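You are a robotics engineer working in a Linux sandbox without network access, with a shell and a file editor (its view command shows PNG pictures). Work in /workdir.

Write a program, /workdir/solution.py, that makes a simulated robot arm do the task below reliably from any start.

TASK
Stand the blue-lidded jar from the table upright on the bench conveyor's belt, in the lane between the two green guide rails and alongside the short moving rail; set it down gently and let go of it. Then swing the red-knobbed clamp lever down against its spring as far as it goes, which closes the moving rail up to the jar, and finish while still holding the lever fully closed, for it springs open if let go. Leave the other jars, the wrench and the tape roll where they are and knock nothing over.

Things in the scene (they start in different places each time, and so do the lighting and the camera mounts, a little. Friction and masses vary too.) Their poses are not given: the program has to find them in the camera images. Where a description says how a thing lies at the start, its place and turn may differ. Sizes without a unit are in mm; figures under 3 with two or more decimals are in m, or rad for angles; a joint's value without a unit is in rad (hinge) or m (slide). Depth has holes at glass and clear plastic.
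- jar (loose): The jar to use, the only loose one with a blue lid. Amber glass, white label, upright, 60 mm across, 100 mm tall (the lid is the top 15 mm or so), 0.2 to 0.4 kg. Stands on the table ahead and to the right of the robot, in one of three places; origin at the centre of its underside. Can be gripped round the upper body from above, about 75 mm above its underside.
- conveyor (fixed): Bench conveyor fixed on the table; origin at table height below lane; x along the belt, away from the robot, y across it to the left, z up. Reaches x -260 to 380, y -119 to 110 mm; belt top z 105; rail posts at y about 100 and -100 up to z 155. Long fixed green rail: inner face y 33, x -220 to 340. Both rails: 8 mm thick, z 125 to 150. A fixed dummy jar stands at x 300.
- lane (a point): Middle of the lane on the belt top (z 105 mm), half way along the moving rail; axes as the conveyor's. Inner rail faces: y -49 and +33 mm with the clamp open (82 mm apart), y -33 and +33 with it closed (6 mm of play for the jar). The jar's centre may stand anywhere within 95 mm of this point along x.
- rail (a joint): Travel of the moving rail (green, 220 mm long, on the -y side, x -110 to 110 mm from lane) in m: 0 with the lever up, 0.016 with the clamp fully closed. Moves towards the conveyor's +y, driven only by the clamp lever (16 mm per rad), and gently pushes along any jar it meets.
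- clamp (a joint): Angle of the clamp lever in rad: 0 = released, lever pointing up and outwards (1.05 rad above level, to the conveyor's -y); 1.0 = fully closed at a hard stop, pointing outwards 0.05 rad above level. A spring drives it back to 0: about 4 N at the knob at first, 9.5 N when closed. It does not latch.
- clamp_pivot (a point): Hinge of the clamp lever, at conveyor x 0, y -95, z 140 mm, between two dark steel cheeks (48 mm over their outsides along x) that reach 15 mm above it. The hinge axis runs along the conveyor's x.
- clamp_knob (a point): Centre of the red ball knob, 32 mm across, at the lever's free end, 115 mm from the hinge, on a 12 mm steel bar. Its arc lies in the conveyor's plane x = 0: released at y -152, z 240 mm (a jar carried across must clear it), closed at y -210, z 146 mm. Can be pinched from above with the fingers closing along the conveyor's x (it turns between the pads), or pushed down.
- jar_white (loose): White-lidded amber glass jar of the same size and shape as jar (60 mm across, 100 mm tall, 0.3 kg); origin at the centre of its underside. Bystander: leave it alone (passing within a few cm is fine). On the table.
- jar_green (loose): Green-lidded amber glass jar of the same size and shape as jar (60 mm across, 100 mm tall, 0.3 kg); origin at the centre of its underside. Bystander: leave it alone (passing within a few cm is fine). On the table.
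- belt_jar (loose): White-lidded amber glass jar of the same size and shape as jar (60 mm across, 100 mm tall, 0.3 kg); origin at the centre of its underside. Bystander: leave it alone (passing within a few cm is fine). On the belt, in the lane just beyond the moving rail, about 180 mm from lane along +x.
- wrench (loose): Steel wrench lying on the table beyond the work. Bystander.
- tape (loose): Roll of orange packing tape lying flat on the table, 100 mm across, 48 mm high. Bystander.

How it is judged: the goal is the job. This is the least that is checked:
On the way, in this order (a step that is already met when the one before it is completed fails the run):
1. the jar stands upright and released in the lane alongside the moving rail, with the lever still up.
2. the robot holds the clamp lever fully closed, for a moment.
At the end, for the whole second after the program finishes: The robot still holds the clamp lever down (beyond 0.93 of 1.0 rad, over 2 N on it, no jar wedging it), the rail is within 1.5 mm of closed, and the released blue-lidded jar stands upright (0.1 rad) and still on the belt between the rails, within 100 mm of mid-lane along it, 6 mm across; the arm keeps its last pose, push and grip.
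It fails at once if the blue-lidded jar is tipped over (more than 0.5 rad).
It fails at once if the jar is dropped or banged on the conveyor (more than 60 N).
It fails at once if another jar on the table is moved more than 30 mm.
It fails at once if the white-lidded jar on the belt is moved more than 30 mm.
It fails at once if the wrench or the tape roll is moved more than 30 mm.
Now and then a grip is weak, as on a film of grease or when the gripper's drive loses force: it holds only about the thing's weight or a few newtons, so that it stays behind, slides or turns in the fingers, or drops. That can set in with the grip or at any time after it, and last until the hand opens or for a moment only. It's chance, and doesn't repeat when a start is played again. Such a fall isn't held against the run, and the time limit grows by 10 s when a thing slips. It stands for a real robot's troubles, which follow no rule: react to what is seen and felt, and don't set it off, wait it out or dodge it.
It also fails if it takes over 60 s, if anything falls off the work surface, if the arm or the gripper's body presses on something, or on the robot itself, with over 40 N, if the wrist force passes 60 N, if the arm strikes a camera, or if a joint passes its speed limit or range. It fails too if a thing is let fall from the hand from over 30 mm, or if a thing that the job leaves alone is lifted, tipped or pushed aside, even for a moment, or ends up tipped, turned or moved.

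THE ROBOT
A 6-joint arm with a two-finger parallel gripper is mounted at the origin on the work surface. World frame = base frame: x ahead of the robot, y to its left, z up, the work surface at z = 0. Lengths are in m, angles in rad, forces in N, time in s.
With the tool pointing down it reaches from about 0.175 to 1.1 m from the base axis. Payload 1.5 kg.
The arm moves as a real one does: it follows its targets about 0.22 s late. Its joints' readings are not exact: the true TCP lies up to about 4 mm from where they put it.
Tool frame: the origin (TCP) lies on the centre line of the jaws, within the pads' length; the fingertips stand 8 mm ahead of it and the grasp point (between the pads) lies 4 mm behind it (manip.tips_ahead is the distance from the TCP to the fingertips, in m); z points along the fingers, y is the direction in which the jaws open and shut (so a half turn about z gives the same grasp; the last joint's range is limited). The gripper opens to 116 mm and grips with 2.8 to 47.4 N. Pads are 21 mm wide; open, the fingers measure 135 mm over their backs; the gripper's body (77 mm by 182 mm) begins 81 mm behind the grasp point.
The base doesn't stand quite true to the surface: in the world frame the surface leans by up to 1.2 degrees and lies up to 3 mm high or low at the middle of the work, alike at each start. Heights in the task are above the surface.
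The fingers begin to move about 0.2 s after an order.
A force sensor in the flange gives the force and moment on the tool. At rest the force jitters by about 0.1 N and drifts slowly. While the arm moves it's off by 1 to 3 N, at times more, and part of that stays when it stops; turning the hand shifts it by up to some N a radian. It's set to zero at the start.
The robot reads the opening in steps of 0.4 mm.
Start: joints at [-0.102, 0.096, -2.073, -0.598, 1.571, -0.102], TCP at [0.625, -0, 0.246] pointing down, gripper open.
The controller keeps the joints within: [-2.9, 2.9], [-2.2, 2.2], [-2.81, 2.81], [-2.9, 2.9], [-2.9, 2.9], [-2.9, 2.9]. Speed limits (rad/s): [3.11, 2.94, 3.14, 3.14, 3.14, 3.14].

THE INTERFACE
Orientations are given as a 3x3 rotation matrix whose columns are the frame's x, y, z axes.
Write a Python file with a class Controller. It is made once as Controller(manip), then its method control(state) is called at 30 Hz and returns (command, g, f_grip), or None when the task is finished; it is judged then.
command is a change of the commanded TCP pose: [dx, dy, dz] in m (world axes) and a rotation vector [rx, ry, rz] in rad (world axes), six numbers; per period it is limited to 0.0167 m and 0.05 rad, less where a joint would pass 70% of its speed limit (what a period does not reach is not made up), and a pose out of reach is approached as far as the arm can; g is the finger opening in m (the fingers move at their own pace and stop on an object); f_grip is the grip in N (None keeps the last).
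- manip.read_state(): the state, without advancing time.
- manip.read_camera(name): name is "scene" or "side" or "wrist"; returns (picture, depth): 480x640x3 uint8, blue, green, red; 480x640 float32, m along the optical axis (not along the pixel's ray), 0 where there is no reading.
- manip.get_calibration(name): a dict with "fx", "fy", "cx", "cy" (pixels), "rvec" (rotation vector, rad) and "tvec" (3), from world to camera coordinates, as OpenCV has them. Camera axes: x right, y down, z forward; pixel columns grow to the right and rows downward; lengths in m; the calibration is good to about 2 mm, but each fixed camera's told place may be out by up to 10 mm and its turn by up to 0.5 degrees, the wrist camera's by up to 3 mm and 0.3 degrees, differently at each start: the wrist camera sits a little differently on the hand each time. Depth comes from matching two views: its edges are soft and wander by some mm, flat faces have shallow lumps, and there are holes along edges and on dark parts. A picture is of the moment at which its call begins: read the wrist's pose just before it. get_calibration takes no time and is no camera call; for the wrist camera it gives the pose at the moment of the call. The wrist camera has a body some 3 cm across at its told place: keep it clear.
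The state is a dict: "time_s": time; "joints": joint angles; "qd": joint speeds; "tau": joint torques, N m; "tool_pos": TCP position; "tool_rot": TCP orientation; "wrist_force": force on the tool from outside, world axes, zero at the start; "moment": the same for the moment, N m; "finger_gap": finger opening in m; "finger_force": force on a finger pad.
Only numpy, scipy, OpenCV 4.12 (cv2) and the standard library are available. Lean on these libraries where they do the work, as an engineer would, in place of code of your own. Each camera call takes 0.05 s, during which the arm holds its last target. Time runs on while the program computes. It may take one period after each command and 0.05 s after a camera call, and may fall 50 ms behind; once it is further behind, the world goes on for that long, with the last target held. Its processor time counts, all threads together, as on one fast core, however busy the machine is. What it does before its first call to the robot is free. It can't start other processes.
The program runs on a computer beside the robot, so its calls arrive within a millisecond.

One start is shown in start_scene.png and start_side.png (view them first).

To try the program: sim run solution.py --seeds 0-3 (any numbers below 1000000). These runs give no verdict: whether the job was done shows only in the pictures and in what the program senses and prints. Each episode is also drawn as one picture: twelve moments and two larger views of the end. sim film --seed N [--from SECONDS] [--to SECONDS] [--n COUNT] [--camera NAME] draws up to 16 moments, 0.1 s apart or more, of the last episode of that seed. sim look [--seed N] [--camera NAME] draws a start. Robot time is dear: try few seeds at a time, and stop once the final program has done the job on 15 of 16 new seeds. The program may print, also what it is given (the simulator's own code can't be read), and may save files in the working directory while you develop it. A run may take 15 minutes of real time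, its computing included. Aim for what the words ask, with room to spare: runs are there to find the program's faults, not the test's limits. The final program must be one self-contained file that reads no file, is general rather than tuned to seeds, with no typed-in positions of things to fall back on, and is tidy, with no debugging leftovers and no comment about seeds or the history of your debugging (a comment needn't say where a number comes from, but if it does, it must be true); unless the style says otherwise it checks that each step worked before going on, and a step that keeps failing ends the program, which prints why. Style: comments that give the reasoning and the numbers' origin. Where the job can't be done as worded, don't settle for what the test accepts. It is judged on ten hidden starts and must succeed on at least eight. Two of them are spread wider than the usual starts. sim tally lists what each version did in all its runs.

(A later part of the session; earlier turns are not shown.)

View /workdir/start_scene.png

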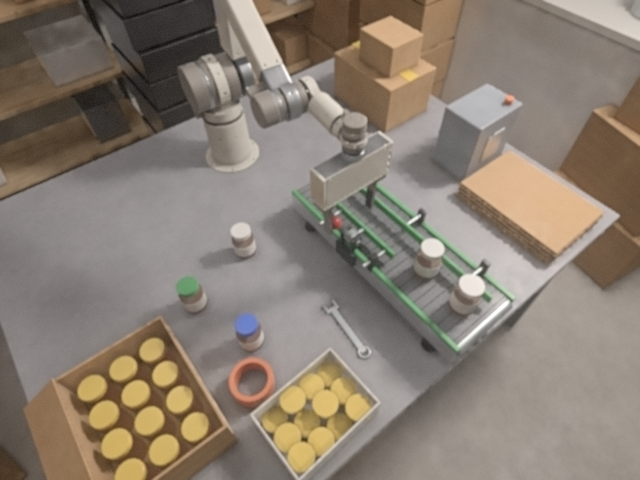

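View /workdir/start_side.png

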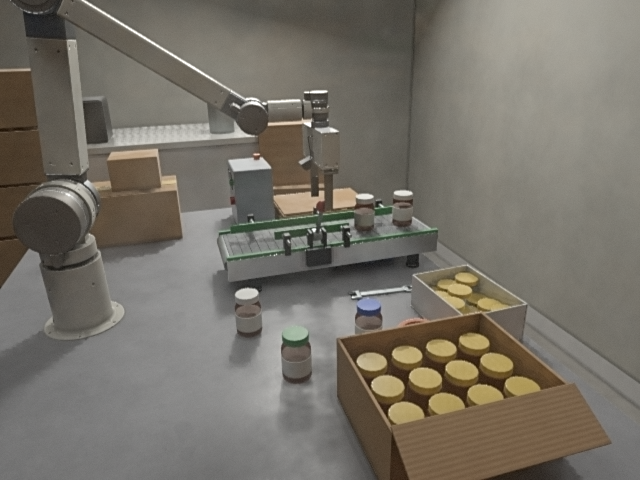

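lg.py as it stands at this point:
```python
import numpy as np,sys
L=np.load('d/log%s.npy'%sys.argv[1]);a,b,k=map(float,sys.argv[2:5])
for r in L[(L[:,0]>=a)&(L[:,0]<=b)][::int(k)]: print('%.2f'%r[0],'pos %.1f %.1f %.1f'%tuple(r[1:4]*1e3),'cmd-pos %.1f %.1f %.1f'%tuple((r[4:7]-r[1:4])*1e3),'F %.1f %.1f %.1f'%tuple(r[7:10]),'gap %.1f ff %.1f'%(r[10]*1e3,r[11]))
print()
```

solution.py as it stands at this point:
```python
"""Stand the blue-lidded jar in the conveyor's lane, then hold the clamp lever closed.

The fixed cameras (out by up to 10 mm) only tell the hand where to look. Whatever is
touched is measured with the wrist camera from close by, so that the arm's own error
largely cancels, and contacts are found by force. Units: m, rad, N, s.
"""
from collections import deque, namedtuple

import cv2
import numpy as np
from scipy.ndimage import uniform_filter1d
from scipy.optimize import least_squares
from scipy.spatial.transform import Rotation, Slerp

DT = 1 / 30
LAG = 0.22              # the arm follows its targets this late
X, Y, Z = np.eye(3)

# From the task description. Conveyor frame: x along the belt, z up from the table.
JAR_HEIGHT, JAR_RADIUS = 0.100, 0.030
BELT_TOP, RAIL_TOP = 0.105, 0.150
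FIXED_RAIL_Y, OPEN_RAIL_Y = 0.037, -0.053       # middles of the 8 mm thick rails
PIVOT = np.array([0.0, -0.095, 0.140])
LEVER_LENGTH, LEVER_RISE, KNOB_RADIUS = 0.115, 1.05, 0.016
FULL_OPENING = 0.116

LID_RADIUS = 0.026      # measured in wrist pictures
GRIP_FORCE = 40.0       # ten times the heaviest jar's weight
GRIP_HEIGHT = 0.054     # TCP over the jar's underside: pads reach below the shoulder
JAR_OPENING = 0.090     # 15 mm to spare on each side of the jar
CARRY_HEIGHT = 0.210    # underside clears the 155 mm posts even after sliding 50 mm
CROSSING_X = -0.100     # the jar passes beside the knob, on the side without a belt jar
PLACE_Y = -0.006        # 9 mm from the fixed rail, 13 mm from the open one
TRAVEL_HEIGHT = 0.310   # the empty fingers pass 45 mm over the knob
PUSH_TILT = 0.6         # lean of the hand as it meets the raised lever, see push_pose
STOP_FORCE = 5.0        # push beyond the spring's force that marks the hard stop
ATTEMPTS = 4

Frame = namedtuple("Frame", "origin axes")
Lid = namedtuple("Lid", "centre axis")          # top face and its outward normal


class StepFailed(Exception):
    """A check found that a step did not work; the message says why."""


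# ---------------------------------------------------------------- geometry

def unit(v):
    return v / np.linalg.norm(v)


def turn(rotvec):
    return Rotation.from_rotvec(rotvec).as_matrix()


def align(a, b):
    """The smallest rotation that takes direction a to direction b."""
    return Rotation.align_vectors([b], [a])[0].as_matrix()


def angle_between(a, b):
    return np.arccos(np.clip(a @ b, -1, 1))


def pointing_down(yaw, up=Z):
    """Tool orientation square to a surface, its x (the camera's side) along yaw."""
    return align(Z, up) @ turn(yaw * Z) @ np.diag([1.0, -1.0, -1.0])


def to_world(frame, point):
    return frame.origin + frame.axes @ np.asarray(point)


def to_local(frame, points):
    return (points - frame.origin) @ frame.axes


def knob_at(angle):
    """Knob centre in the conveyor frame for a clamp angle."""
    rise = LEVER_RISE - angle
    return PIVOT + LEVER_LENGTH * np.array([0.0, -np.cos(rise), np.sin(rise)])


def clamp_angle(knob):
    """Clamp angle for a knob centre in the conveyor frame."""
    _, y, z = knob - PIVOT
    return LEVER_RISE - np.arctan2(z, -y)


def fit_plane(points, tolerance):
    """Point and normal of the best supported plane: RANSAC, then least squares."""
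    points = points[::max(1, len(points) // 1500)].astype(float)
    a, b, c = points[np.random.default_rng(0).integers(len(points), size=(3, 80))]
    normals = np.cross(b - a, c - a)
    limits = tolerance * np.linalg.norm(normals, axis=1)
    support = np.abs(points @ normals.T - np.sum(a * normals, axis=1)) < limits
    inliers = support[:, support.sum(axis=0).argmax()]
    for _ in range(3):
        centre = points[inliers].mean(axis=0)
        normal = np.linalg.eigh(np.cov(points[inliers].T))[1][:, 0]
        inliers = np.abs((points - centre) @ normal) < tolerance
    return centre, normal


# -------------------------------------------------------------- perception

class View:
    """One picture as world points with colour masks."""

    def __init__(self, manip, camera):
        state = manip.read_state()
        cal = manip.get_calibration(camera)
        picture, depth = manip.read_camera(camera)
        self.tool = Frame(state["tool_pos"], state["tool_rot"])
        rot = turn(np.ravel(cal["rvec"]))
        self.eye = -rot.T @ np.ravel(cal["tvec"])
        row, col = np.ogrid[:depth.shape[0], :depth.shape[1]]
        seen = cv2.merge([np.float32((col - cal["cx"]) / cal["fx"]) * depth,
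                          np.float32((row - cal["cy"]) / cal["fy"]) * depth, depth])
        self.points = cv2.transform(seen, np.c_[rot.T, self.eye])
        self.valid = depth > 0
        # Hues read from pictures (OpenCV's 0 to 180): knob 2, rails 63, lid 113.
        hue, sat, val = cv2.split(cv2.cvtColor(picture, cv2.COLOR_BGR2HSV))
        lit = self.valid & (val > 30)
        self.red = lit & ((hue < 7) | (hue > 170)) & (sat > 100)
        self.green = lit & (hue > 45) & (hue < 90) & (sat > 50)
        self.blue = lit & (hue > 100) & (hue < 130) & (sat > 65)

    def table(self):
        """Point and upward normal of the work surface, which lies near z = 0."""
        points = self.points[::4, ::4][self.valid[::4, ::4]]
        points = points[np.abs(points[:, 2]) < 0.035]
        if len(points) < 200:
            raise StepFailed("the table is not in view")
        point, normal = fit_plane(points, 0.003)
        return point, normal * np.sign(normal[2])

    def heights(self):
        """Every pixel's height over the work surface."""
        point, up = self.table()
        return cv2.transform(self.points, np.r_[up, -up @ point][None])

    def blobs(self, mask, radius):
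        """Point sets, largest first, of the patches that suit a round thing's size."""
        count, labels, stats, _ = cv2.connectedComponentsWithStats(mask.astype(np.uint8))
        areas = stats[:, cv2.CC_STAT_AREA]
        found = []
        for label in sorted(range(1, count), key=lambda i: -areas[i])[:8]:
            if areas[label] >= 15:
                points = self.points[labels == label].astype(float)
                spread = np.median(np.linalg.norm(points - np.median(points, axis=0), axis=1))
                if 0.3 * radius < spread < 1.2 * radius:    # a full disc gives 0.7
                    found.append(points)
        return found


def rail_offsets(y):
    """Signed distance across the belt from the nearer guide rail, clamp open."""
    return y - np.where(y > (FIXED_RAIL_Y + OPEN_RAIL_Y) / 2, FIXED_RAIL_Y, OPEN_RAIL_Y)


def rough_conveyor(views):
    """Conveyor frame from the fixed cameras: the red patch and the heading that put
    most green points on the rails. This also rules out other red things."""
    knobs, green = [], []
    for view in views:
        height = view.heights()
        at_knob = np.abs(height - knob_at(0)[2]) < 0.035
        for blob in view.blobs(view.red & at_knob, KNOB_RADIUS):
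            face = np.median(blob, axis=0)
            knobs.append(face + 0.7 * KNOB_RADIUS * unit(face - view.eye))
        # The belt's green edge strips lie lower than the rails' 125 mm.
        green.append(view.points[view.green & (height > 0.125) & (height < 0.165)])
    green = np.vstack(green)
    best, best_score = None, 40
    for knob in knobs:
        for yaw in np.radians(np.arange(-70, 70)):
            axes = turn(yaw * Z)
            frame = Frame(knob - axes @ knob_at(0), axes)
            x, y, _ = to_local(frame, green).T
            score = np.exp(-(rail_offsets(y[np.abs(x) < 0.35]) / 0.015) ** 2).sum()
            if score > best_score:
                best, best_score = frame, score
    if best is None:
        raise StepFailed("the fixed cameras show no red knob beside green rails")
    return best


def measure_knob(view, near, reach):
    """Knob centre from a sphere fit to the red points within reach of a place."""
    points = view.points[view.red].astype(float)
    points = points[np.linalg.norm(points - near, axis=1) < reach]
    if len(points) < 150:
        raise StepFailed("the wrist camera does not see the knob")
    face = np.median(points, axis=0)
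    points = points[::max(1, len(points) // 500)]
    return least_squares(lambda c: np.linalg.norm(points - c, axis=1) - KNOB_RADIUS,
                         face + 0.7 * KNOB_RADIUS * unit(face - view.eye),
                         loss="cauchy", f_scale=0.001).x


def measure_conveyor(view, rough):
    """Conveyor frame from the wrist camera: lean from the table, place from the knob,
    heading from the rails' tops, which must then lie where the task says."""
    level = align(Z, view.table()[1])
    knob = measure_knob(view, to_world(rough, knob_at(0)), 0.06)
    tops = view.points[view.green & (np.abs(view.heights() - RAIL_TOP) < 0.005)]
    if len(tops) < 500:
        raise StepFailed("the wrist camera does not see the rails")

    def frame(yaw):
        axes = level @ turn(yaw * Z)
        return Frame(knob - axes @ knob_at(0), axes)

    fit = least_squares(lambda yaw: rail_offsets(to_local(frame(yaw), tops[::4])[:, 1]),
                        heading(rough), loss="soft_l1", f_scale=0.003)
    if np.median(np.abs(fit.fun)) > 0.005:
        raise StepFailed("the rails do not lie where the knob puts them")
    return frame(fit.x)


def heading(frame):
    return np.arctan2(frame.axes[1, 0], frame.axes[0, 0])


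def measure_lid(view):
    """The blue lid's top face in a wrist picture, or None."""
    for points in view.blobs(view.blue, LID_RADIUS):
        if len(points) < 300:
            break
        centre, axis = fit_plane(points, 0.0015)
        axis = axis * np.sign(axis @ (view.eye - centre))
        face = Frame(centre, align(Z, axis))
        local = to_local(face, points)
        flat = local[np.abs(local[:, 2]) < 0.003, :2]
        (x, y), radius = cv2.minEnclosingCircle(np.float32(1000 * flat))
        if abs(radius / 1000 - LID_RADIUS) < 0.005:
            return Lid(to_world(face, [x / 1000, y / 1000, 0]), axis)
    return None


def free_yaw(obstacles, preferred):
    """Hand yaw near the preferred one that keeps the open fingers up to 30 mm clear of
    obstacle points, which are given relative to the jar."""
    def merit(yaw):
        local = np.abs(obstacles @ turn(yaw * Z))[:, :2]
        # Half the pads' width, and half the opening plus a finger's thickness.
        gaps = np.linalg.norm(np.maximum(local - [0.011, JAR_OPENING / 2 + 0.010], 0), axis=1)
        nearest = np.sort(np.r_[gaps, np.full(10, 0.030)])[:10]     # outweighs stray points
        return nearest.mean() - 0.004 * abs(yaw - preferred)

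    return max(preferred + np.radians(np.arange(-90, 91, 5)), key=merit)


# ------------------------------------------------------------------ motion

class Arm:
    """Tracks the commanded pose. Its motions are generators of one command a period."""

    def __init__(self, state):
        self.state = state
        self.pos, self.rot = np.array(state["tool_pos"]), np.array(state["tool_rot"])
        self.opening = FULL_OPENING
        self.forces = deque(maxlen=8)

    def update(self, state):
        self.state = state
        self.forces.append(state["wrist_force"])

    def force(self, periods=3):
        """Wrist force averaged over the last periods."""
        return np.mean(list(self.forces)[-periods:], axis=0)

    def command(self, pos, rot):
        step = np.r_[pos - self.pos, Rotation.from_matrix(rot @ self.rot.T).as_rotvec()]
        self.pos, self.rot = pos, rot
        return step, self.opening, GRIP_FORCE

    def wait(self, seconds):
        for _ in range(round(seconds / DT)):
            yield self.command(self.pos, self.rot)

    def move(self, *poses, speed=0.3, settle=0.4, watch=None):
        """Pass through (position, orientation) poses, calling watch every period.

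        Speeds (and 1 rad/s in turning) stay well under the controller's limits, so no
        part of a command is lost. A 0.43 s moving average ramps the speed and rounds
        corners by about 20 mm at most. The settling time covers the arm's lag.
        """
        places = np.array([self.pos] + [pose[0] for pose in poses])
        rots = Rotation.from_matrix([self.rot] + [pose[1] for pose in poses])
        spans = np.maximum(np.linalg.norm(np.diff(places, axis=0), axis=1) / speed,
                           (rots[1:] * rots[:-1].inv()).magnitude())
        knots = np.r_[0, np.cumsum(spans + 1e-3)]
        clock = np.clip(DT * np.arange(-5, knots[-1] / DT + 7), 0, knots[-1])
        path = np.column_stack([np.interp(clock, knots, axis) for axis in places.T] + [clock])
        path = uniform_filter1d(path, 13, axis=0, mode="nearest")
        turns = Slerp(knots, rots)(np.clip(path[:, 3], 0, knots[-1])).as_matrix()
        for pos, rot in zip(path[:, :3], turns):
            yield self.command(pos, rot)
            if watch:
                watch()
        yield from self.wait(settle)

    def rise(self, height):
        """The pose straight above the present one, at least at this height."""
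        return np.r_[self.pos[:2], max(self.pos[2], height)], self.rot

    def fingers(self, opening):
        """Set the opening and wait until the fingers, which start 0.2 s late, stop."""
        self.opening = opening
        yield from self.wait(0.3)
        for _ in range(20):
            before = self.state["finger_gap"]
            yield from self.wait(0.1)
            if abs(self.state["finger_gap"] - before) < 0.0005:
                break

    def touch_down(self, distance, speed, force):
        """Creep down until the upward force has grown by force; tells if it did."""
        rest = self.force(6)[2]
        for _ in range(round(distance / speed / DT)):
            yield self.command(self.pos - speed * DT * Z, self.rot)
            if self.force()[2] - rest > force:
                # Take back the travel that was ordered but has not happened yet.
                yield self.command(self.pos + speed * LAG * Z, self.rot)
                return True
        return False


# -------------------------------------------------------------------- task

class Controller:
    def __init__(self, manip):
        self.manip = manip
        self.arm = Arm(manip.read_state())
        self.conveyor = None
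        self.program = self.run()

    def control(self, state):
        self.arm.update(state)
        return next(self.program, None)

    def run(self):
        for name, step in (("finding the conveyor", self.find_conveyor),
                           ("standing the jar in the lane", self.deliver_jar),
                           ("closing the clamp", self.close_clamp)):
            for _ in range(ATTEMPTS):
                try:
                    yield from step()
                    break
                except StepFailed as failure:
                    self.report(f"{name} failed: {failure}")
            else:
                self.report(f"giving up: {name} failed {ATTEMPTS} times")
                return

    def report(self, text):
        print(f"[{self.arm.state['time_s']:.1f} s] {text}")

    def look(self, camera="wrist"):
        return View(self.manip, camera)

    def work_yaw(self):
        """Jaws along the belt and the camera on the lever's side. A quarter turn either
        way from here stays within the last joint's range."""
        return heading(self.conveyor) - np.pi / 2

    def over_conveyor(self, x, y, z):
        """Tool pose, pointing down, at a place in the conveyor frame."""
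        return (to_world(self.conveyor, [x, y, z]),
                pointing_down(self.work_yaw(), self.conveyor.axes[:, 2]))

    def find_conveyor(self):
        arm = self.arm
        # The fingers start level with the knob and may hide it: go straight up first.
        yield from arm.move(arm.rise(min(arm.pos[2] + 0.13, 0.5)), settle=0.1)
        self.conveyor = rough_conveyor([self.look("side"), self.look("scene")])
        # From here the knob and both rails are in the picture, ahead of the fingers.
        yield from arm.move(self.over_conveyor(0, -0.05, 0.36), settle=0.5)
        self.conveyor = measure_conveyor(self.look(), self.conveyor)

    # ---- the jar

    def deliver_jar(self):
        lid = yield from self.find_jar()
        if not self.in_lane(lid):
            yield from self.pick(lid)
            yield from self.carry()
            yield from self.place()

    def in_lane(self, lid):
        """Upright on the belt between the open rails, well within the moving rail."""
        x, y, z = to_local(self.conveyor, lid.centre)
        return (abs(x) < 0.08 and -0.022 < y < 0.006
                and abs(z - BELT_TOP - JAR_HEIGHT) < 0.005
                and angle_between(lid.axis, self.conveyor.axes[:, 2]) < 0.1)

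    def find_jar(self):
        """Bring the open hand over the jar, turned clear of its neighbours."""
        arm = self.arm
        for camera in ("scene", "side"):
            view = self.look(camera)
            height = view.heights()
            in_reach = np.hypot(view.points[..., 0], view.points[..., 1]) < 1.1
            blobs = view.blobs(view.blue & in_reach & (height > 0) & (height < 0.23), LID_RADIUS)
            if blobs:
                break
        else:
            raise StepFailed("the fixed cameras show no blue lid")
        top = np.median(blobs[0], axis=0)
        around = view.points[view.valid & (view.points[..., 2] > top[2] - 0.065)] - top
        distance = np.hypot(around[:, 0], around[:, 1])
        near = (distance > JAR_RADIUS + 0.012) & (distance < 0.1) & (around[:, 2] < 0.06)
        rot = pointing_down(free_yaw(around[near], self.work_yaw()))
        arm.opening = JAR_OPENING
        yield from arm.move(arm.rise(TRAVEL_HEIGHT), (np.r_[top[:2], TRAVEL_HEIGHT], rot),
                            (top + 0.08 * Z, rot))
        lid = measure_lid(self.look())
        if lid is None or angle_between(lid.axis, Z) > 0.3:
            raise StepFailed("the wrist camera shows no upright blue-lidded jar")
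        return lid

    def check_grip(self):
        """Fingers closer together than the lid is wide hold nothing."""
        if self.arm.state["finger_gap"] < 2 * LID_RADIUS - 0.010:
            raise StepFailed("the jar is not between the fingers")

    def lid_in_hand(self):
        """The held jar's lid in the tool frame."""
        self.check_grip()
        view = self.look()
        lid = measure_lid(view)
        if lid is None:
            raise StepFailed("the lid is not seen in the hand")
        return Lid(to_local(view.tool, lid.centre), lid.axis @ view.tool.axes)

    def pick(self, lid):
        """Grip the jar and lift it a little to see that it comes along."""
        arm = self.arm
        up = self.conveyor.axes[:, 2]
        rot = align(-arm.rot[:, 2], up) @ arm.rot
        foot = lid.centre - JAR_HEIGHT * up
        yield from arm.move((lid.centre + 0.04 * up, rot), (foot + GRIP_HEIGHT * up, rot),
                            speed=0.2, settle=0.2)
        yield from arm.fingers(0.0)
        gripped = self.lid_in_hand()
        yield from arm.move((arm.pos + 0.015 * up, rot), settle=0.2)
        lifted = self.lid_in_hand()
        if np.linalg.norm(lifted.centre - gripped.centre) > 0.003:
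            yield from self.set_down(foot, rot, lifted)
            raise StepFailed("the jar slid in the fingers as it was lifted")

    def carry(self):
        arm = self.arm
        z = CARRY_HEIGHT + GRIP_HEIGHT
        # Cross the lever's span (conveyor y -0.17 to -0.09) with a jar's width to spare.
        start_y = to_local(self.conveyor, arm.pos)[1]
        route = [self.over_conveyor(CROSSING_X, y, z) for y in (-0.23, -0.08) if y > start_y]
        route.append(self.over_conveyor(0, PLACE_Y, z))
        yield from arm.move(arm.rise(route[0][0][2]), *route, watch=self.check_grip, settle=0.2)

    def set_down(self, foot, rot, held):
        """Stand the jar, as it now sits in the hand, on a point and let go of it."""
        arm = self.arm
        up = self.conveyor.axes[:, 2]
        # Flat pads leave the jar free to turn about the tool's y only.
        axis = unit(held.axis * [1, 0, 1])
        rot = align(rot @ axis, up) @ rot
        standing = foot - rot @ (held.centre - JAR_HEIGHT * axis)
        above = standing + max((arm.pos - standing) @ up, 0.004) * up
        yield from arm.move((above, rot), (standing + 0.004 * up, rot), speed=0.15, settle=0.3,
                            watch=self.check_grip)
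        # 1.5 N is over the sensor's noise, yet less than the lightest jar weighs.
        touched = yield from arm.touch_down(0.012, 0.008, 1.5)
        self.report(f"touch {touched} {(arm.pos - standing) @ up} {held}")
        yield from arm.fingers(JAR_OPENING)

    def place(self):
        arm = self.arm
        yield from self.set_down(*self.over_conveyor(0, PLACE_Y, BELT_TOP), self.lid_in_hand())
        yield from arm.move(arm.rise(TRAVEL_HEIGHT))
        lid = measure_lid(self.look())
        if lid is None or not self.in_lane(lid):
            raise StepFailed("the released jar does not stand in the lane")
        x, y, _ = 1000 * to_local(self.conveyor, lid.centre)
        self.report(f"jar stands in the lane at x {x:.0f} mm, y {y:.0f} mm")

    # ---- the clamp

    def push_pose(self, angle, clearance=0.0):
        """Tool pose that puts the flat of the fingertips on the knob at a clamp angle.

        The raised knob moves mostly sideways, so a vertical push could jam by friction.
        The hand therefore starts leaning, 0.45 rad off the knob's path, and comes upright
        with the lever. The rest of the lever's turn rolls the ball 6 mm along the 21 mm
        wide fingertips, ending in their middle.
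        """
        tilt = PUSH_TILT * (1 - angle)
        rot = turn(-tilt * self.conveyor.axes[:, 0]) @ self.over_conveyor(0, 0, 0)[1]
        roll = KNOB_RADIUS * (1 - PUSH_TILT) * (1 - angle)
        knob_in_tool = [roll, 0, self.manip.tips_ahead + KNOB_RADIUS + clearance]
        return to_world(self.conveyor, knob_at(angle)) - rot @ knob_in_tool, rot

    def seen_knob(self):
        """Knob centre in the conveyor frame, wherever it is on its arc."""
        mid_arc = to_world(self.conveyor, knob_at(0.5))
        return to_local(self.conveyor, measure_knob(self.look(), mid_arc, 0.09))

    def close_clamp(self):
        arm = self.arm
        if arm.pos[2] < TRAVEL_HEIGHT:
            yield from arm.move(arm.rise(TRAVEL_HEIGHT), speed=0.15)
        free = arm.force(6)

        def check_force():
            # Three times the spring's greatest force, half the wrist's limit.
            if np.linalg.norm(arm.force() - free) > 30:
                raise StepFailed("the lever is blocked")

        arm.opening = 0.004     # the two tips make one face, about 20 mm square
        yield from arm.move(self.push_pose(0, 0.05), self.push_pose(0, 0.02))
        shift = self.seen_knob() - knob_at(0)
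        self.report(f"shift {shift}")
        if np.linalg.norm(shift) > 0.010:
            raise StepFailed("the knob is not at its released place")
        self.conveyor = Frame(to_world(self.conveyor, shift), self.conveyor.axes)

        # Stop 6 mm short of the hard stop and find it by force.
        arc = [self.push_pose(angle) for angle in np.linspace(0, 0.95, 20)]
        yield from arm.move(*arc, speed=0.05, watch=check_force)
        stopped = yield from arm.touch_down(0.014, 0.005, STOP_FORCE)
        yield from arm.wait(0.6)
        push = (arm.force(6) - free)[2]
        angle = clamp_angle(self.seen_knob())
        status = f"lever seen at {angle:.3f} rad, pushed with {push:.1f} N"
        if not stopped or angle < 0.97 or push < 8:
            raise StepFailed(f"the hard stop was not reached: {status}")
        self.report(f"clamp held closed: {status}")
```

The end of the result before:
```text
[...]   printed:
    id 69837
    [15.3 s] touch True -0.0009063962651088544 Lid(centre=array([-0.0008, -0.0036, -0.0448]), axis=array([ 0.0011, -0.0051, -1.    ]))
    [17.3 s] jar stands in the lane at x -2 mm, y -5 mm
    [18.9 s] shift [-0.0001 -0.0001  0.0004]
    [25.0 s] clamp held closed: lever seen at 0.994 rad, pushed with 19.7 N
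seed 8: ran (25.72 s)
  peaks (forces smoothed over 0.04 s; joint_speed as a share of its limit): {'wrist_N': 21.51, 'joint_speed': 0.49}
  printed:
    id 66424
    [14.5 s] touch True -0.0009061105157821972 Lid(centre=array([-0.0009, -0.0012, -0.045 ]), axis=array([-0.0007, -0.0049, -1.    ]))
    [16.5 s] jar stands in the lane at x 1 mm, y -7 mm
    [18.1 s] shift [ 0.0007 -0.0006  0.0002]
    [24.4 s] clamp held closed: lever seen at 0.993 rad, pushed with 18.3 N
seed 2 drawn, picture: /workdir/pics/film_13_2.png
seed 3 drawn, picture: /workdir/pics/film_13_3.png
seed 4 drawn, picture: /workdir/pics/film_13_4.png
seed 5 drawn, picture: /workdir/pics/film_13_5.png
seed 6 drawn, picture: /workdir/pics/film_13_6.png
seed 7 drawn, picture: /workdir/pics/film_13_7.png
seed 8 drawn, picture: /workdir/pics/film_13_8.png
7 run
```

```bash
cd /workdir; python3 lg.py 42858 8.3 11 3; python3 lg.py 42858 16.2 18.6 3; python3 - <<'E'
import numpy as np,glob
for f in glob.glob('d/log*.npy'):
    L=np.load(f); m=(L[:,10]>.05)&(L[:,10]<.0599)&(L[:,11]<35); print(f,L[m,0].round(1)[::6],L[m,11].round(0)[::6],L[:,12:].min(0).round(2),L[:,12:].max(0).round(2))
E
python3 lg.py 69837 23.8 26 3
```

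View /workdir/pics/film_13_6.png

```text
8.30 pos 430.7 -310.7 66.4 cmd-pos -0.5 0.5 -2.1 F 1.0 -4.0 0.0 gap 90.2 ff 0.0
8.40 pos 430.8 -310.5 66.0 cmd-pos -0.7 0.3 -1.8 F 1.4 -3.8 0.5 gap 82.0 ff 0.0
8.50 pos 430.9 -310.4 65.7 cmd-pos -0.7 0.2 -1.4 F 1.0 -3.7 0.0 gap 69.6 ff 0.0
8.60 pos 430.8 -310.4 65.5 cmd-pos -0.7 0.2 -1.2 F 0.8 -3.4 2.2 gap 58.9 ff 40.0
8.70 pos 430.9 -310.5 65.5 cmd-pos -0.7 0.3 -0.5 F 0.8 -3.3 3.4 gap 58.9 ff 40.0
8.85 pos 430.9 -310.4 65.4 cmd-pos -0.7 0.3 3.0 F 1.2 -3.7 0.8 gap 59.3 ff 15.0
8.95 pos 430.9 -310.4 65.4 cmd-pos -0.7 0.3 6.5 F 1.2 -3.3 0.7 gap 59.3 ff 14.1
9.05 pos 430.3 -309.9 65.9 cmd-pos -0.2 -0.1 9.5 F 1.4 -4.2 -1.2 gap 59.3 ff 14.1
9.15 pos 430.1 -309.7 69.1 cmd-pos 0.1 -0.3 9.8 F 0.8 -3.9 -1.4 gap 59.3 ff 14.1
9.25 pos 430.2 -309.8 73.4 cmd-pos -0.0 -0.2 5.8 F 1.2 -4.2 -1.5 gap 59.3 ff 14.1
9.35 pos 430.3 -309.9 77.0 cmd-pos -0.2 -0.1 2.3 F 1.6 -4.1 -1.9 gap 58.9 ff 14.1
9.50 pos 430.2 -309.8 79.0 cmd-pos 0.0 -0.2 0.6 F 1.8 -4.9 -1.5 gap 58.9 ff 14.1
9.60 pos 430.0 -309.6 79.2 cmd-pos 0.4 -0.5 1.0 F 2.0 -4.5 -1.6 gap 58.9 ff 14.1
9.70 pos 429.7 -309.3 79.3 cmd-pos 0.8 -0.7 1.5 F 1.9 -4.4 -1.7 gap 58.9 ff 14.1
9.80 pos 429.4 -309.1 79.6 cmd-pos 1.2 -1.0 1.7 F 1.9 -4.5 -1.4 gap 58.9 ff 14.1
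9.90 pos 429.4 -308.5 79.9 cmd-pos 1.4 -1.6 1.8 F 1.2 -3.8 -1.4 gap 58.9 ff 14.1
10.00 pos 429.3 -308.0 80.2 cmd-pos 1.4 -2.1 1.5 F 1.3 -4.0 -1.7 gap 58.9 ff 14.1
10.10 pos 429.6 -307.9 80.6 cmd-pos 1.2 -2.2 1.1 F 0.9 -3.4 -1.3 gap 58.6 ff 14.1
10.20 pos 430.5 -308.6 81.5 cmd-pos 0.2 -1.5 -0.0 F 1.2 -4.0 -1.1 gap 58.6 ff 14.1
10.30 pos 431.2 -309.2 82.0 cmd-pos -0.4 -1.0 -1.4 F 1.3 -4.0 -1.3 gap 58.6 ff 14.1
10.40 pos 431.4 -309.3 82.2 cmd-pos -0.7 -0.8 -2.4 F 0.7 -3.9 -1.0 gap 58.6 ff 14.1
10.50 pos 431.5 -309.4 82.2 cmd-pos -0.7 -0.8 -3.2 F 1.0 -4.0 -1.1 gap 58.6 ff 14.1
10.60 pos 431.5 -309.4 82.3 cmd-pos -0.7 -0.8 -4.0 F 0.8 -3.7 -0.6 gap 58.2 ff 14.1
10.70 pos 431.7 -309.6 82.1 cmd-pos -0.9 -0.6 -2.6 F 0.6 -3.5 1.6 gap 58.6 ff 14.1
10.80 pos 432.0 -309.9 81.3 cmd-pos -1.2 -0.3 -1.8 F 0.6 -3.9 1.3 gap 58.6 ff 14.1
10.90 pos 432.0 -309.8 80.8 cmd-pos -1.3 -0.3 -1.3 F 1.3 -4.4 1.6 gap 58.6 ff 14.1
11.00 pos 432.0 -309.7 80.6 cmd-pos -1.2 -0.4 -1.2 F 1.1 -4.3 0.6 gap 63.2 ff 0.0

16.22 pos 431.7 -308.8 65.7 cmd-pos -0.7 0.2 -1.6 F -1.2 -5.8 0.7 gap 73.8 ff 0.0
16.32 pos 431.7 -308.8 65.5 cmd-pos -0.7 0.3 -1.3 F -0.8 -7.6 1.2 gap 60.7 ff 0.5
16.42 pos 431.8 -308.9 65.5 cmd-pos -0.8 0.3 -1.3 F -1.9 -5.3 3.4 gap 59.3 ff 40.0
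16.57 pos 431.7 -308.8 65.4 cmd-pos -0.7 0.3 1.9 F -0.8 -5.9 0.9 gap 59.3 ff 16.6
16.67 pos 431.7 -308.8 65.4 cmd-pos -0.7 0.4 5.3 F -1.0 -5.9 0.7 gap 59.3 ff 15.3
16.77 pos 431.5 -308.6 65.5 cmd-pos -0.5 0.2 8.6 F -0.8 -6.5 -1.6 gap 59.3 ff 15.3
16.87 pos 430.9 -308.0 67.7 cmd-pos 0.1 -0.4 10.0 F -1.1 -5.7 -1.1 gap 59.3 ff 15.3
16.97 pos 431.0 -308.1 71.9 cmd-pos 0.0 -0.2 7.3 F -1.2 -5.5 -1.6 gap 59.3 ff 15.3
17.07 pos 431.1 -308.2 75.9 cmd-pos -0.1 -0.1 3.3 F -1.0 -5.6 -1.2 gap 58.9 ff 15.3
17.17 pos 431.1 -308.3 78.2 cmd-pos -0.1 -0.1 1.1 F -1.2 -5.3 -1.6 gap 58.9 ff 15.3
17.32 pos 430.9 -308.1 79.1 cmd-pos 0.4 -0.5 0.8 F -1.0 -5.4 -1.8 gap 58.9 ff 15.3
17.42 pos 430.7 -307.9 79.2 cmd-pos 0.9 -0.8 1.3 F -0.9 -5.6 -1.9 gap 58.9 ff 15.3
17.52 pos 430.6 -307.8 79.5 cmd-pos 1.3 -1.1 1.5 F -1.2 -5.5 -1.7 gap 58.9 ff 15.3
17.62 pos 430.5 -307.7 79.8 cmd-pos 1.7 -1.3 1.7 F -1.3 -5.6 -2.0 gap 58.9 ff 15.3
17.72 pos 430.5 -307.7 80.2 cmd-pos 1.7 -1.4 1.4 F -0.7 -6.0 -1.7 gap 58.9 ff 15.3
17.82 pos 430.5 -307.5 80.4 cmd-pos 1.7 -1.6 1.1 F -1.3 -5.4 -1.6 gap 58.6 ff 15.3
17.92 pos 430.7 -307.5 80.7 cmd-pos 1.5 -1.6 0.9 F -1.4 -5.5 -1.3 gap 58.6 ff 15.3
18.02 pos 431.6 -308.2 81.4 cmd-pos 0.6 -0.9 -0.6 F -1.3 -5.3 -1.6 gap 58.6 ff 15.3
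18.12 pos 432.2 -308.7 81.9 cmd-pos -0.0 -0.4 -1.9 F -1.4 -5.8 -1.8 gap 58.6 ff 15.3
18.22 pos 432.4 -308.8 82.1 cmd-pos -0.2 -0.3 -2.9 F -1.7 -5.2 -1.4 gap 58.6 ff 15.3
18.32 pos 432.4 -308.8 82.1 cmd-pos -0.2 -0.2 -3.7 F -2.1 -5.6 -1.6 gap 58.6 ff 15.3
18.42 pos 432.5 -308.9 82.0 cmd-pos -0.3 -0.2 -4.4 F -1.7 -5.0 1.4 gap 58.6 ff 15.3
18.52 pos 432.9 -309.2 81.4 cmd-pos -0.7 0.1 -2.0 F -1.4 -5.3 1.4 gap 58.6 ff 15.3

d/log66424.npy [17.] [0.] [-0.76 -0.38 -2.53 -1.18  0.96 -0.35] [ 0.27  0.21 -1.92 -0.31  1.57  1.76]
d/log91274.npy [ 8.6  8.8  9.   9.2  9.5  9.7  9.9 10.1 10.3 10.5 10.7 10.9] [17.  7.  7.  7.  7.  7.  7.  7.  7.  7.  7.  7.] [-0.43 -0.37 -2.41 -0.91  1.06 -0.1 ] [ 0.39  0.53 -1.79 -0.12  1.57  2.25]
d/log70975.npy [17.6] [0.] [-0.59 -0.46 -2.46 -1.03  1.02 -0.1 ] [ 0.3   0.42 -1.92 -0.19  1.57  2.46]
d/log42858.npy [ 8.8  9.   9.2  9.4  9.7  9.9 10.1 10.3 10.5 10.7 10.9 16.6 16.8 17.
 17.3 17.5 17.7 17.9 18.1 18.3 18.5 18.7] [18. 14. 14. 14. 14. 14. 14. 14. 14. 14. 14. 15. 15. 15. 15. 15. 15. 15.
 15. 15. 15. 15.] [-0.75 -0.51 -2.49 -1.12  1.03 -0.1 ] [ 0.44  0.3  -1.92 -0.18  1.57  2.14]
d/log25939.npy [17.] [0.] [-0.44 -0.2  -2.38 -1.09  0.96 -0.1 ] [ 0.24  0.28 -1.92 -0.31  1.57  1.65]
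d/log33666.npy [18.4] [0.] [-0.67 -0.33 -2.54 -1.19  0.98 -0.4 ] [ 0.21  0.32 -1.86 -0.31  1.57  1.93]
d/log69837.npy [17.8] [0.] [-0.58 -0.68 -2.56 -1.09  1.08 -0.3 ] [ 0.53  0.34 -1.92 -0.08  1.57  2.3 ]
d/log16915.npy [18.] [0.] [-0.57 -0.31 -2.38 -1.04  0.96 -0.47] [ 0.31  0.42 -1.92 -0.31  1.57  1.74]
d/log58129.npy [17.9] [0.] [-0.62 -0.32 -2.39 -1.01  0.99 -0.1 ] [ 0.16  0.47 -1.92 -0.31  1.57  2.08]
23.80 pos 420.8 106.6 173.8 cmd-pos -1.1 1.4 -3.7 F -6.5 -8.5 10.4 gap 3.9 ff 5.4
23.90 pos 420.8 106.5 173.2 cmd-pos -1.1 1.5 -3.7 F -6.6 -8.8 9.9 gap 3.9 ff 5.4
24.00 pos 420.7 106.4 172.7 cmd-pos -1.1 1.6 -3.7 F -6.7 -9.1 10.5 gap 3.9 ff 5.5
24.10 pos 420.7 106.3 172.2 cmd-pos -1.1 1.7 -3.6 F -7.2 -10.1 10.4 gap 3.9 ff 5.5
24.20 pos 420.7 106.3 171.7 cmd-pos -1.0 1.8 -3.6 F -6.9 -10.5 10.8 gap 3.9 ff 5.5
24.30 pos 420.7 106.2 171.2 cmd-pos -1.0 1.9 -3.6 F -7.4 -10.6 11.3 gap 3.9 ff 5.5
24.40 pos 420.8 106.1 170.8 cmd-pos -1.2 1.9 -2.5 F -11.3 -10.9 16.5 gap 4.3 ff 8.7
24.50 pos 420.9 106.1 170.7 cmd-pos -1.2 2.0 -2.3 F -13.6 -11.8 19.8 gap 4.3 ff 10.5
24.60 pos 420.9 106.1 170.7 cmd-pos -1.2 2.0 -2.3 F -13.3 -11.8 20.1 gap 4.3 ff 10.5
24.70 pos 420.9 106.1 170.7 cmd-pos -1.2 2.0 -2.4 F -13.5 -11.5 19.9 gap 4.3 ff 10.5
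24.80 pos 420.9 106.1 170.7 cmd-pos -1.2 2.0 -2.3 F -13.6 -11.8 19.7 gap 4.3 ff 10.5
24.90 pos 420.9 106.1 170.7 cmd-pos -1.2 2.0 -2.3 F -13.4 -11.8 19.6 gap 4.3 ff 10.5
25.00 pos 420.9 106.1 170.7 cmd-pos -1.2 2.0 -2.3 F -13.4 -11.4 19.9 gap 4.3 ff 10.5
```

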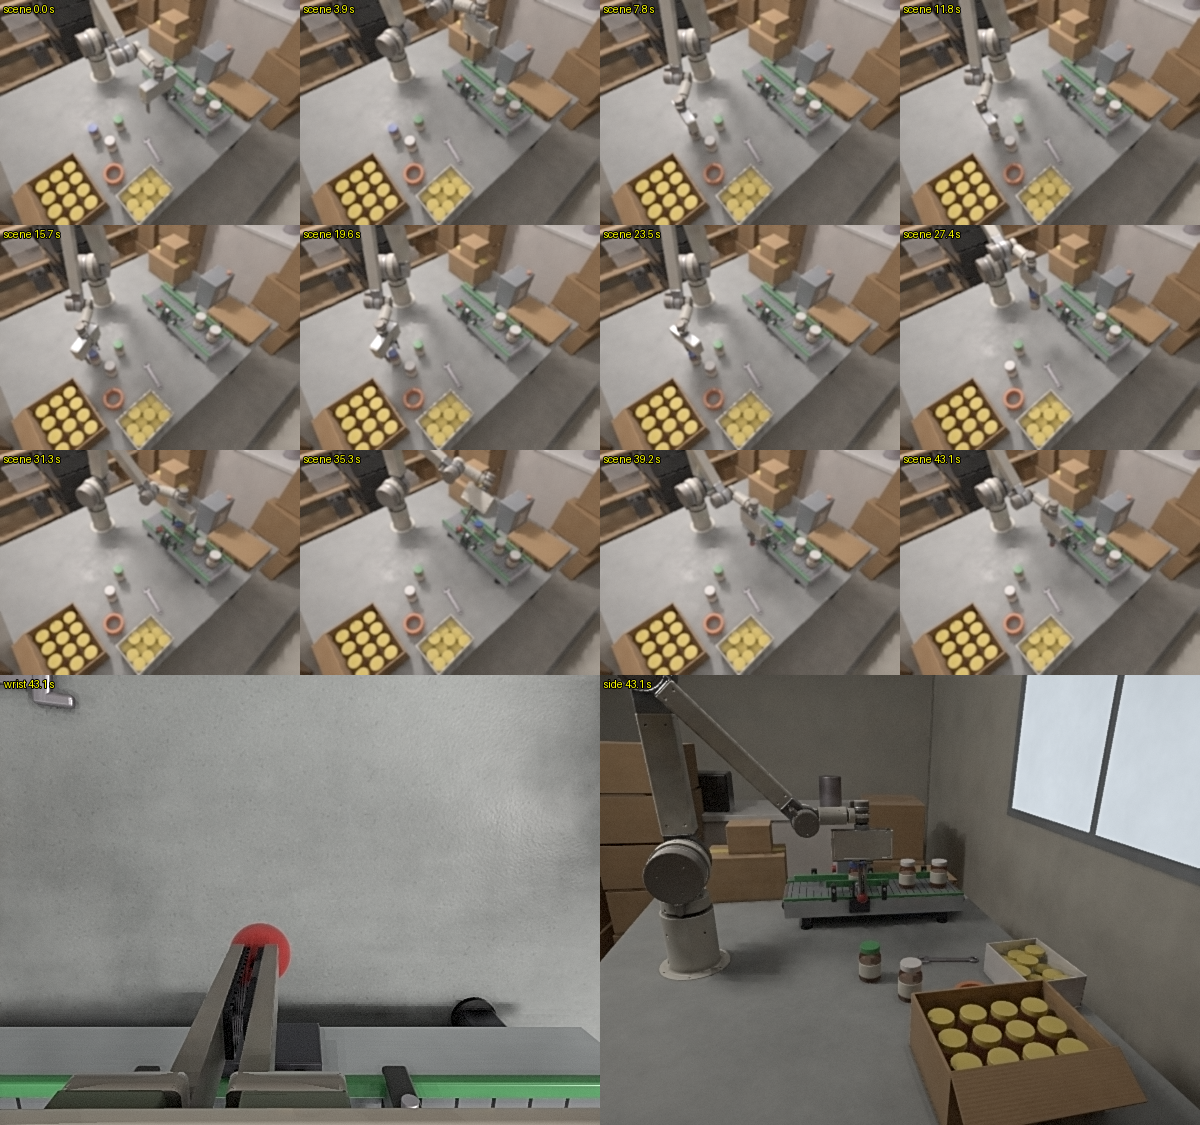

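```bash
cd /workdir; python3 - <<'E'
s=open('solution.py').read()
def between(a,b,new):
    global s
    i=s.index(a); j=s.index(b,i) if b else len(s); s=s[:i]+new+s[j:]
s=s.replace("from scipy.spatial.transform","from scipy.spatial import KDTree\nfrom scipy.spatial.transform")
s=s.replace('''ATTEMPTS = 4
''','''ATTEMPTS = 4

# The hand, open for the jar, as boxes in the tool frame (centre, half sizes): fingers and
# body from the task's figures, the wrist camera from its calibration.
HAND_BOXES = (([0, 0, -0.040], [0.011, JAR_OPENING / 2 + 0.010, 0.048]),
              ([0, 0, -0.150], [0.039, 0.091, 0.065]),
              ([0.083, 0.022, -0.170], [0.020, 0.020, 0.020]))
''')
s=s.replace('''says why."""
''','''says why."""


class GripWeakened(Exception):
    """The pads' force has dropped: the jar may be about to slide out."""


class Abort(Exception):
    """Trying again would do harm; the message says why."""
''')
between("def free_yaw","# ------------------------------------------------------------------ motion",'''def hand_clearance(obstacles, pos, rot):
    """Distance, up to 30 mm, from the open hand to the obstacle points. The mean of the
    five nearest outweighs a stray depth reading."""
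    local = to_local(Frame(pos, rot), obstacles)
    gaps = np.min([np.linalg.norm(np.maximum(np.abs(local - centre) - half, 0), axis=1)
                   for centre, half in HAND_BOXES], axis=0)
    return np.partition(np.r_[gaps, np.full(5, 0.030)], 4)[:5].mean()


def reachable_yaws(place):
    """Hand yaws at a place. The last joint's angle is about the place's bearing less the
    yaw, and is kept 0.4 rad short of its limit."""
    return np.arctan2(place[1], place[0]) - np.arange(-0.8, 2.5, 0.1)


''')
between("        Speeds (and 1 rad/s","        knots =",'''        The speed, and 1.1 rad/s for the hand's turn and the base's swing together, stay
        well under the controller's limits, so no part of a command is lost. A 0.43 s moving
        average ramps the speed and rounds corners by some 20 mm. Settling covers the lag.
        """
        places = np.array([self.pos] + [pose[0] for pose in poses])
        rots = Rotation.from_matrix([self.rot] + [pose[1] for pose in poses])
        swings = np.abs(np.diff(np.arctan2(places[:, 1], places[:, 0])))
        spans = np.maximum(np.linalg.norm(np.diff(places, axis=0), axis=1) / speed,
                           ((rots[1:] * rots[:-1].inv()).magnitude() + swings) / 1.1)
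''')
between("class Controller:","    def report",'''class Controller:
    def __init__(self, manip):
        self.manip = manip
        self.arm = Arm(manip.read_state())
        self.conveyor = None    # its frame
        self.obstacles = None   # points of everything on the table but the jar
        self.free_spots = None  # table points with room for the jar and the hand
        self.held = None        # the gripped jar's lid in the tool frame
        self.program = self.run()

    def control(self, state):
        self.arm.update(state)
        return next(self.program, None)

    def run(self):
        try:
            yield from self.attempt("finding the conveyor", self.find_conveyor)
            yield from self.attempt("standing the jar in the lane", self.deliver_jar)
            yield from self.attempt("closing the clamp", self.close_clamp)
        except Abort as reason:
            self.report(f"giving up: {reason}")

    def attempt(self, name, step):
        for _ in range(ATTEMPTS):
            try:
                return (yield from step())
            except StepFailed as failure:
                self.report(f"{name} failed: {failure}")
        raise Abort(f"{name} failed {ATTEMPTS} times")

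''')
between("    def work_yaw","    def in_lane",'''    @property
    def up(self):
        return self.conveyor.axes[:, 2]

    @property
    def work_yaw(self):
        """Jaws along the belt, the camera on the lever's side."""
        return heading(self.conveyor) - np.pi / 2

    def over_conveyor(self, x, y, z):
        """Tool pose, pointing down, at a place in the conveyor frame."""
        return to_world(self.conveyor, [x, y, z]), pointing_down(self.work_yaw, self.up)

    def go_to_lookout(self):
        """From here the wrist camera sees the knob and both rails ahead of the fingers,
        and the arm hides none of the table's jars from the fixed cameras."""
        lookout = self.over_conveyor(0, -0.05, 0.36)
        if np.linalg.norm(self.arm.pos - lookout[0]) > 0.03:
            yield from self.arm.move(self.arm.rise(TRAVEL_HEIGHT), lookout, settle=0.5)

    def find_conveyor(self):
        arm = self.arm
        # The fingers start level with the knob and may hide it: go straight up first.
        yield from arm.move(arm.rise(0.42), settle=0.1)
        self.conveyor = rough_conveyor([self.look("side"), self.look("scene")])
        yield from self.go_to_lookout()
        self.conveyor = measure_conveyor(self.look(), self.conveyor)

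    # ---- the jar

    def deliver_jar(self):
        lid = yield from self.find_jar()
        if not self.in_lane(lid):
            foot = yield from self.pick(lid)
            yield from self.carry(foot)
            yield from self.place()

''')
between("    def find_jar","    def place(",'''    def map_table(self, view, height, jar):
        """Note the obstacles and the free spots from a fixed camera's view."""
        in_reach = view.valid & (np.hypot(view.points[..., 0], view.points[..., 1]) < 1.0)
        things = view.points[in_reach & (height > 0.02) & (height < 0.27)]
        things = things[np.linalg.norm((things - jar)[:, :2], axis=1) > JAR_RADIUS + 0.012]
        # The hand may hide the lever, so its known shape is added.
        lever = [to_world(self.conveyor, point + side * KNOB_RADIUS)
                 for point in np.linspace(PIVOT, knob_at(0), 12) for side in (X, -X, -Y, Z)]
        self.obstacles = np.vstack([things, lever])
        spots = view.points[in_reach & (np.abs(height) < 0.004)][::23]
        room, _ = KDTree(self.obstacles[::3, :2]).query(spots[:, :2], distance_upper_bound=0.1)
        beside = to_local(self.conveyor, spots)[:, 1] < -0.22
        self.free_spots = spots[(room > 0.08) & beside & (spots[:, 0] > 0.3)]

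    def find_jar(self):
        """Bring the open hand over the jar, turned clear of its neighbours."""
        arm = self.arm
        arm.opening = JAR_OPENING
        yield from self.go_to_lookout()
        for camera in ("scene", "side", "wrist"):
            view = self.look(camera)
            height = view.heights()
            in_reach = np.hypot(view.points[..., 0], view.points[..., 1]) < 1.1
            blobs = view.blobs(view.blue & in_reach & (height > 0) & (height < 0.26), LID_RADIUS)
            if blobs:
                break
        else:
            raise StepFailed("no camera shows a blue lid")
        top = np.median(blobs[0], axis=0)
        self.map_table(view, height, top)
        near = self.obstacles[np.linalg.norm((self.obstacles - top)[:, :2], axis=1) < 0.15]
        grip = top - (JAR_HEIGHT - GRIP_HEIGHT) * Z
        # A radian less to turn is worth 4 mm of clearance.
        yaw = max(reachable_yaws(top), key=lambda yaw: hand_clearance(
            near, grip, pointing_down(yaw)) - 0.004 * abs(yaw - self.work_yaw))
        rot = pointing_down(yaw, self.up)
        self.report(f"DEV clearance {hand_clearance(near, grip, rot):.3f} top {top} {camera}")
        if hand_clearance(near, grip, rot) < 0.003:
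            raise StepFailed("there is no room for the hand around the jar")
        yield from arm.move((np.r_[top[:2], TRAVEL_HEIGHT], rot), (top + 0.08 * Z, rot))
        lid = measure_lid(self.look())
        if lid is None or angle_between(lid.axis, self.up) > 0.3:
            raise StepFailed("the wrist camera shows no upright blue-lidded jar")
        return lid

    def check_holding(self):
        """Fingers closer together than the lid is wide hold nothing."""
        if self.arm.state["finger_gap"] < 2 * LID_RADIUS - 0.010:
            raise StepFailed("the jar is not between the fingers")

    def check_grip(self):
        """A sound grip reads its full force; slipping ones have read under half of it."""
        self.check_holding()
        if self.arm.state["finger_force"] < 0.7 * GRIP_FORCE:
            raise GripWeakened

    def measure_held(self):
        """Update where the jar sits in the hand; returns how far it has moved there."""
        self.check_holding()
        view = self.look()
        lid, before = measure_lid(view), self.held
        if lid is not None:
            self.held = Lid(to_local(view.tool, lid.centre), lid.axis @ view.tool.axes)
        return np.linalg.norm(self.held.centre - before.centre)

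    def pick(self, lid):
        """Grip the jar and lift it a little to see that it comes along; if it does not,
        stand it back and grip afresh. Returns the point where it stood."""
        arm = self.arm
        rot = arm.rot
        for _ in range(ATTEMPTS):
            foot = lid.centre - JAR_HEIGHT * self.up
            grip = foot + GRIP_HEIGHT * self.up
            centred = grip + 0.7 * (arm.pos - grip)[2] * self.up
            yield from arm.move((centred, rot), (grip, rot), speed=0.2, settle=0.2)
            yield from arm.fingers(0.0)
            self.held = Lid((GRIP_HEIGHT - JAR_HEIGHT) * Z, -Z)
            self.measure_held()
            try:
                yield from arm.move((grip + 0.015 * self.up, rot), settle=0.2)
                self.check_grip()
                if self.measure_held() < 0.003:
                    return foot
            except GripWeakened:
                pass
            self.report("the jar slid in the fingers as it was lifted; gripping again")
            yield from self.set_down(foot, rot)
            lid = measure_lid(self.look()) or lid
        raise StepFailed("the grip keeps slipping")

    def carry(self, start):
        """Take the jar over the lane, or to the nearest safe spot if the grip weakens."""
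        arm = self.arm
        z = CARRY_HEIGHT + GRIP_HEIGHT
        # Cross the lever's span (conveyor y -0.17 to -0.09) well to the side of it.
        start_y = to_local(self.conveyor, start)[1]
        route = [self.over_conveyor(CROSSING_X, y, z) for y in (-0.23, -0.08) if y > start_y]
        route.append(self.over_conveyor(0, PLACE_Y, z))
        try:
            yield from arm.move(arm.rise(route[0][0][2]), *route, watch=self.check_grip, settle=0)
        except GripWeakened:
            self.report("the grip weakened on the way")
            _, y, height = to_local(self.conveyor, arm.pos)
            aloft = height > z - 0.04
            if aloft and y > -0.2:
                ahead = [pose for pose in route[:-1] if to_local(self.conveyor, pose[0])[1] > y]
                yield from arm.move(*ahead, route[-1], watch=self.check_holding, settle=0)
                return
            # The fixed camera's heights are rough: drop its spots onto the measured table.
            spots = self.free_spots - np.outer(to_local(self.conveyor, self.free_spots)[:, 2], self.up)
            spots = [start, *spots] if aloft else [start]
            spot = min(spots, key=lambda spot: np.linalg.norm((spot - arm.pos)[:2]))
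            yield from self.set_down(spot, arm.rot)
            raise StepFailed("the jar had to be put down for a fresh grip") from None

    def standing_pose(self, foot, rot):
        """Tool pose near rot at which the jar, as it sits in the hand, stands on foot."""
        axis = unit(self.held.axis * [1, 0, 1])     # flat pads let it turn about y only
        rot = align(rot @ axis, self.up) @ rot
        return foot - rot @ (self.held.centre - JAR_HEIGHT * axis), rot

    def set_down(self, foot, rot):
        """Stand the held jar on a point, feel it arrive and let go of it."""
        arm = self.arm
        # The jar can slide 55 mm before it is out of the fingers: look again from there.
        for look_again in (True, False):
            pos, rot = self.standing_pose(foot, rot)
            height = np.clip((arm.pos - pos)[2], 0.004, 0.055)
            yield from arm.move((np.r_[pos[:2], arm.pos[2]], rot), (pos + height * Z, rot),
                                settle=0.2, watch=self.check_holding)
            if look_again and self.measure_held() < 0.0015:
                break
        # 4 N is over the sensor's error in motion; in the last slow millimetres 1.5 N, less
        # than the lightest jar weighs, is enough.
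        touched = ((yield from arm.touch_down(height - 0.004, 0.05, 4.0))
                   or (yield from arm.touch_down(0.014, 0.008, 1.5)))
        self.measure_held()
        tool = Frame(arm.state["tool_pos"], arm.state["tool_rot"])
        gap = (to_world(tool, self.held.centre) - foot) @ self.up - JAR_HEIGHT
        self.report(f"DEV touch {touched} gap {gap:.4f} {self.held}")
        if gap > (0.006 if touched else 0.002):
            raise Abort(f"the jar hangs {1000 * gap:.0f} mm too high to be let go")
        yield from arm.fingers(JAR_OPENING)

''')
s=s.replace("BELT_TOP), self.lid_in_hand())","BELT_TOP))").replace('f"shift','f"DEV shift')
s=s.replace('''        if arm.pos[2] < TRAVEL_HEIGHT:
            yield from arm.move(arm.rise(TRAVEL_HEIGHT), speed=0.15)
        free = arm.force(6)
''','''        # After a failed try, let the lever back up along its arc instead of flying open.
        back = [self.push_pose(angle, 0.004) for angle in np.linspace(1, 0, 20)]
        back = [pose for pose in back if pose[0][2] > arm.pos[2]]
        if back:
            yield from arm.move(*back, self.push_pose(0, 0.05), speed=0.1)
        free = arm.force(6)
''')
open('solution.py','w').write(s)
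E
cat > inject.py <<'E'

_D=Controller
class Controller(_D):
    """dev only: lose the jar once at a chosen time into the carry"""
    def __init__(s,m):
        super().__init__(m); s.t0=None; s.done=False
        q=open('d/inj.txt').read().split(); s.delay,s.mode=q[0].split(':'); s.delay=float(s.delay); open('d/inj.txt','w').write(' '.join(q[1:]+q[:1])); print('inject',q[0])
    def carry(s,a):
        if s.t0 is None: s.t0=s.arm.state['time_s']
        return (yield from super().carry(a))
    def control(s,st):
        r=super().control(st)
        if r is None or s.t0 is None or s.done or st['time_s']<s.t0+s.delay: return r
        if r[1]>0.05: s.done=True; return r
        if s.mode=='drop' and st['time_s']<s.t0+s.delay+.3: return r[0],0.0605,2.8
        return r[0],r[1],2.8
E
echo "1.2:drop 1.8:drop 2.4:drop 1.3:weak" > d/inj.txt; cat solution.py devtail.py inject.py > devi.py; sim run devi.py --seeds 9-12
```

```text
seed 9: ran (25.8 s)
  peaks (forces smoothed over 0.04 s; joint_speed as a share of its limit): {'wrist_N': 22.16, 'joint_speed': 0.36}
  printed:
    id 64104
    inject 2.4:drop
    [3.6 s] DEV clearance 0.021 top [ 0.5124 -0.1179  0.1023] scene
    [11.0 s] the grip weakened on the way
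    [14.2 s] DEV touch True gap 0.0002 Lid(centre=array([-0.0014,  0.0011, -0.0446]), axis=array([ 0.0043, -0.0017, -1.    ]))
    [16.2 s] jar stands in the lane at x 2 mm, y -7 mm
    [17.9 s] DEV shift [-0.0001  0.0004  0.0003]
    [24.4 s] clamp held closed: lever seen at 0.999 rad, pushed with 18.9 N
seed 10: ran (42.47 s)
  peaks (forces smoothed over 0.04 s; joint_speed as a share of its limit): {'wrist_N': 18.38, 'joint_speed': 0.38}
  printed:
    id 68065
    inject 1.2:drop
    [3.9 s] DEV clearance 0.028 top [ 0.3839 -0.2363  0.1068] scene
    [11.0 s] the grip weakened on the way
    [14.8 s] DEV touch True gap 0.0006 Lid(centre=array([-0.0012, -0.0021, -0.0454]), axis=array([ 0.0119, -0.0044, -0.9999]))
    [15.5 s] standing the jar in the lane failed: the jar had to be put down for a fresh grip
    [18.9 s] DEV clearance 0.030 top [ 0.3853 -0.237   0.1068] scene
    [31.9 s] DEV touch True gap 0.0006 Lid(centre=array([-0.0015, -0.0019, -0.0454]), axis=array([ 0.0079, -0.0005, -1.    ]))
    [34.0 s] jar stands in the lane at x 2 mm, y -6 mm
    [35.6 s] DEV shift [-0.0002 -0.0019 -0.    ]
    [41.1 s] clamp held closed: lever seen at 0.991 rad, pushed with 16.9 N
seed 11: ran (31.48 s)
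  peaks (forces smoothed over 0.04 s; joint_speed as a share of its limit): {'wrist_N': 3.32, 'joint_speed': 0.37}
  printed:
    id 17383
    inject 1.2:drop
    [4.2 s] DEV clearance 0.029 top [ 0.5972 -0.3335  0.103 ] scene
    [11.7 s] the grip weakened on the way
    [12.4 s] standing the jar in the lane failed: the jar is not between the fingers
    [15.8 s] DEV clearance 0.011 top [ 0.603  -0.1059  0.0482] scene
    [18.6 s] standing the jar in the lane failed: the wrist camera shows no upright blue-lidded jar
    [21.5 s] DEV clearance 0.010 top [ 0.6038 -0.1066  0.0498] scene
    [24.4 s] standing the jar in the lane failed: the wrist camera shows no upright blue-lidded jar
    [27.3 s] DEV clearance 0.007 top [ 0.6027 -0.1065  0.0482] scene
    [30.1 s] standing the jar in the lane failed: the wrist camera shows no upright blue-lidded jar
    [30.1 s] giving up: standing the jar in the lane failed 4 times
seed 12: ran (28.15 s)
  peaks (forces smoothed over 0.04 s; joint_speed as a share of its limit): {'wrist_N': 4.29, 'joint_speed': 0.37}
  printed:
    id 52814
    inject 1.8:drop
    [3.9 s] DEV clearance 0.029 top [ 0.3911 -0.2533  0.095 ] scene
    [11.7 s] the grip weakened on the way
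    [12.3 s] standing the jar in the lane failed: the jar is not between the fingers
    [14.8 s] DEV clearance 0.013 top [ 0.5482 -0.0368  0.038 ] scene
    [17.2 s] standing the jar in the lane failed: the wrist camera shows no upright blue-lidded jar
    [19.6 s] DEV clearance 0.015 top [ 0.5482 -0.0381  0.0399] scene
    [22.0 s] standing the jar in the lane failed: the wrist camera shows no upright blue-lidded jar
    [24.4 s] DEV clearance 0.018 top [ 0.5488 -0.0376  0.0401] scene
    [26.8 s] standing the jar in the lane failed: the wrist camera shows no upright blue-lidded jar
    [26.8 s] giving up: standing the jar in the lane failed 4 times
seed 9 drawn, picture: /workdir/pics/film_17_9.png
seed 10 drawn, picture: /workdir/pics/film_17_10.png
seed 11 drawn, picture: /workdir/pics/film_17_11.png
seed 12 drawn, picture: /workdir/pics/film_17_12.png
4 run
```

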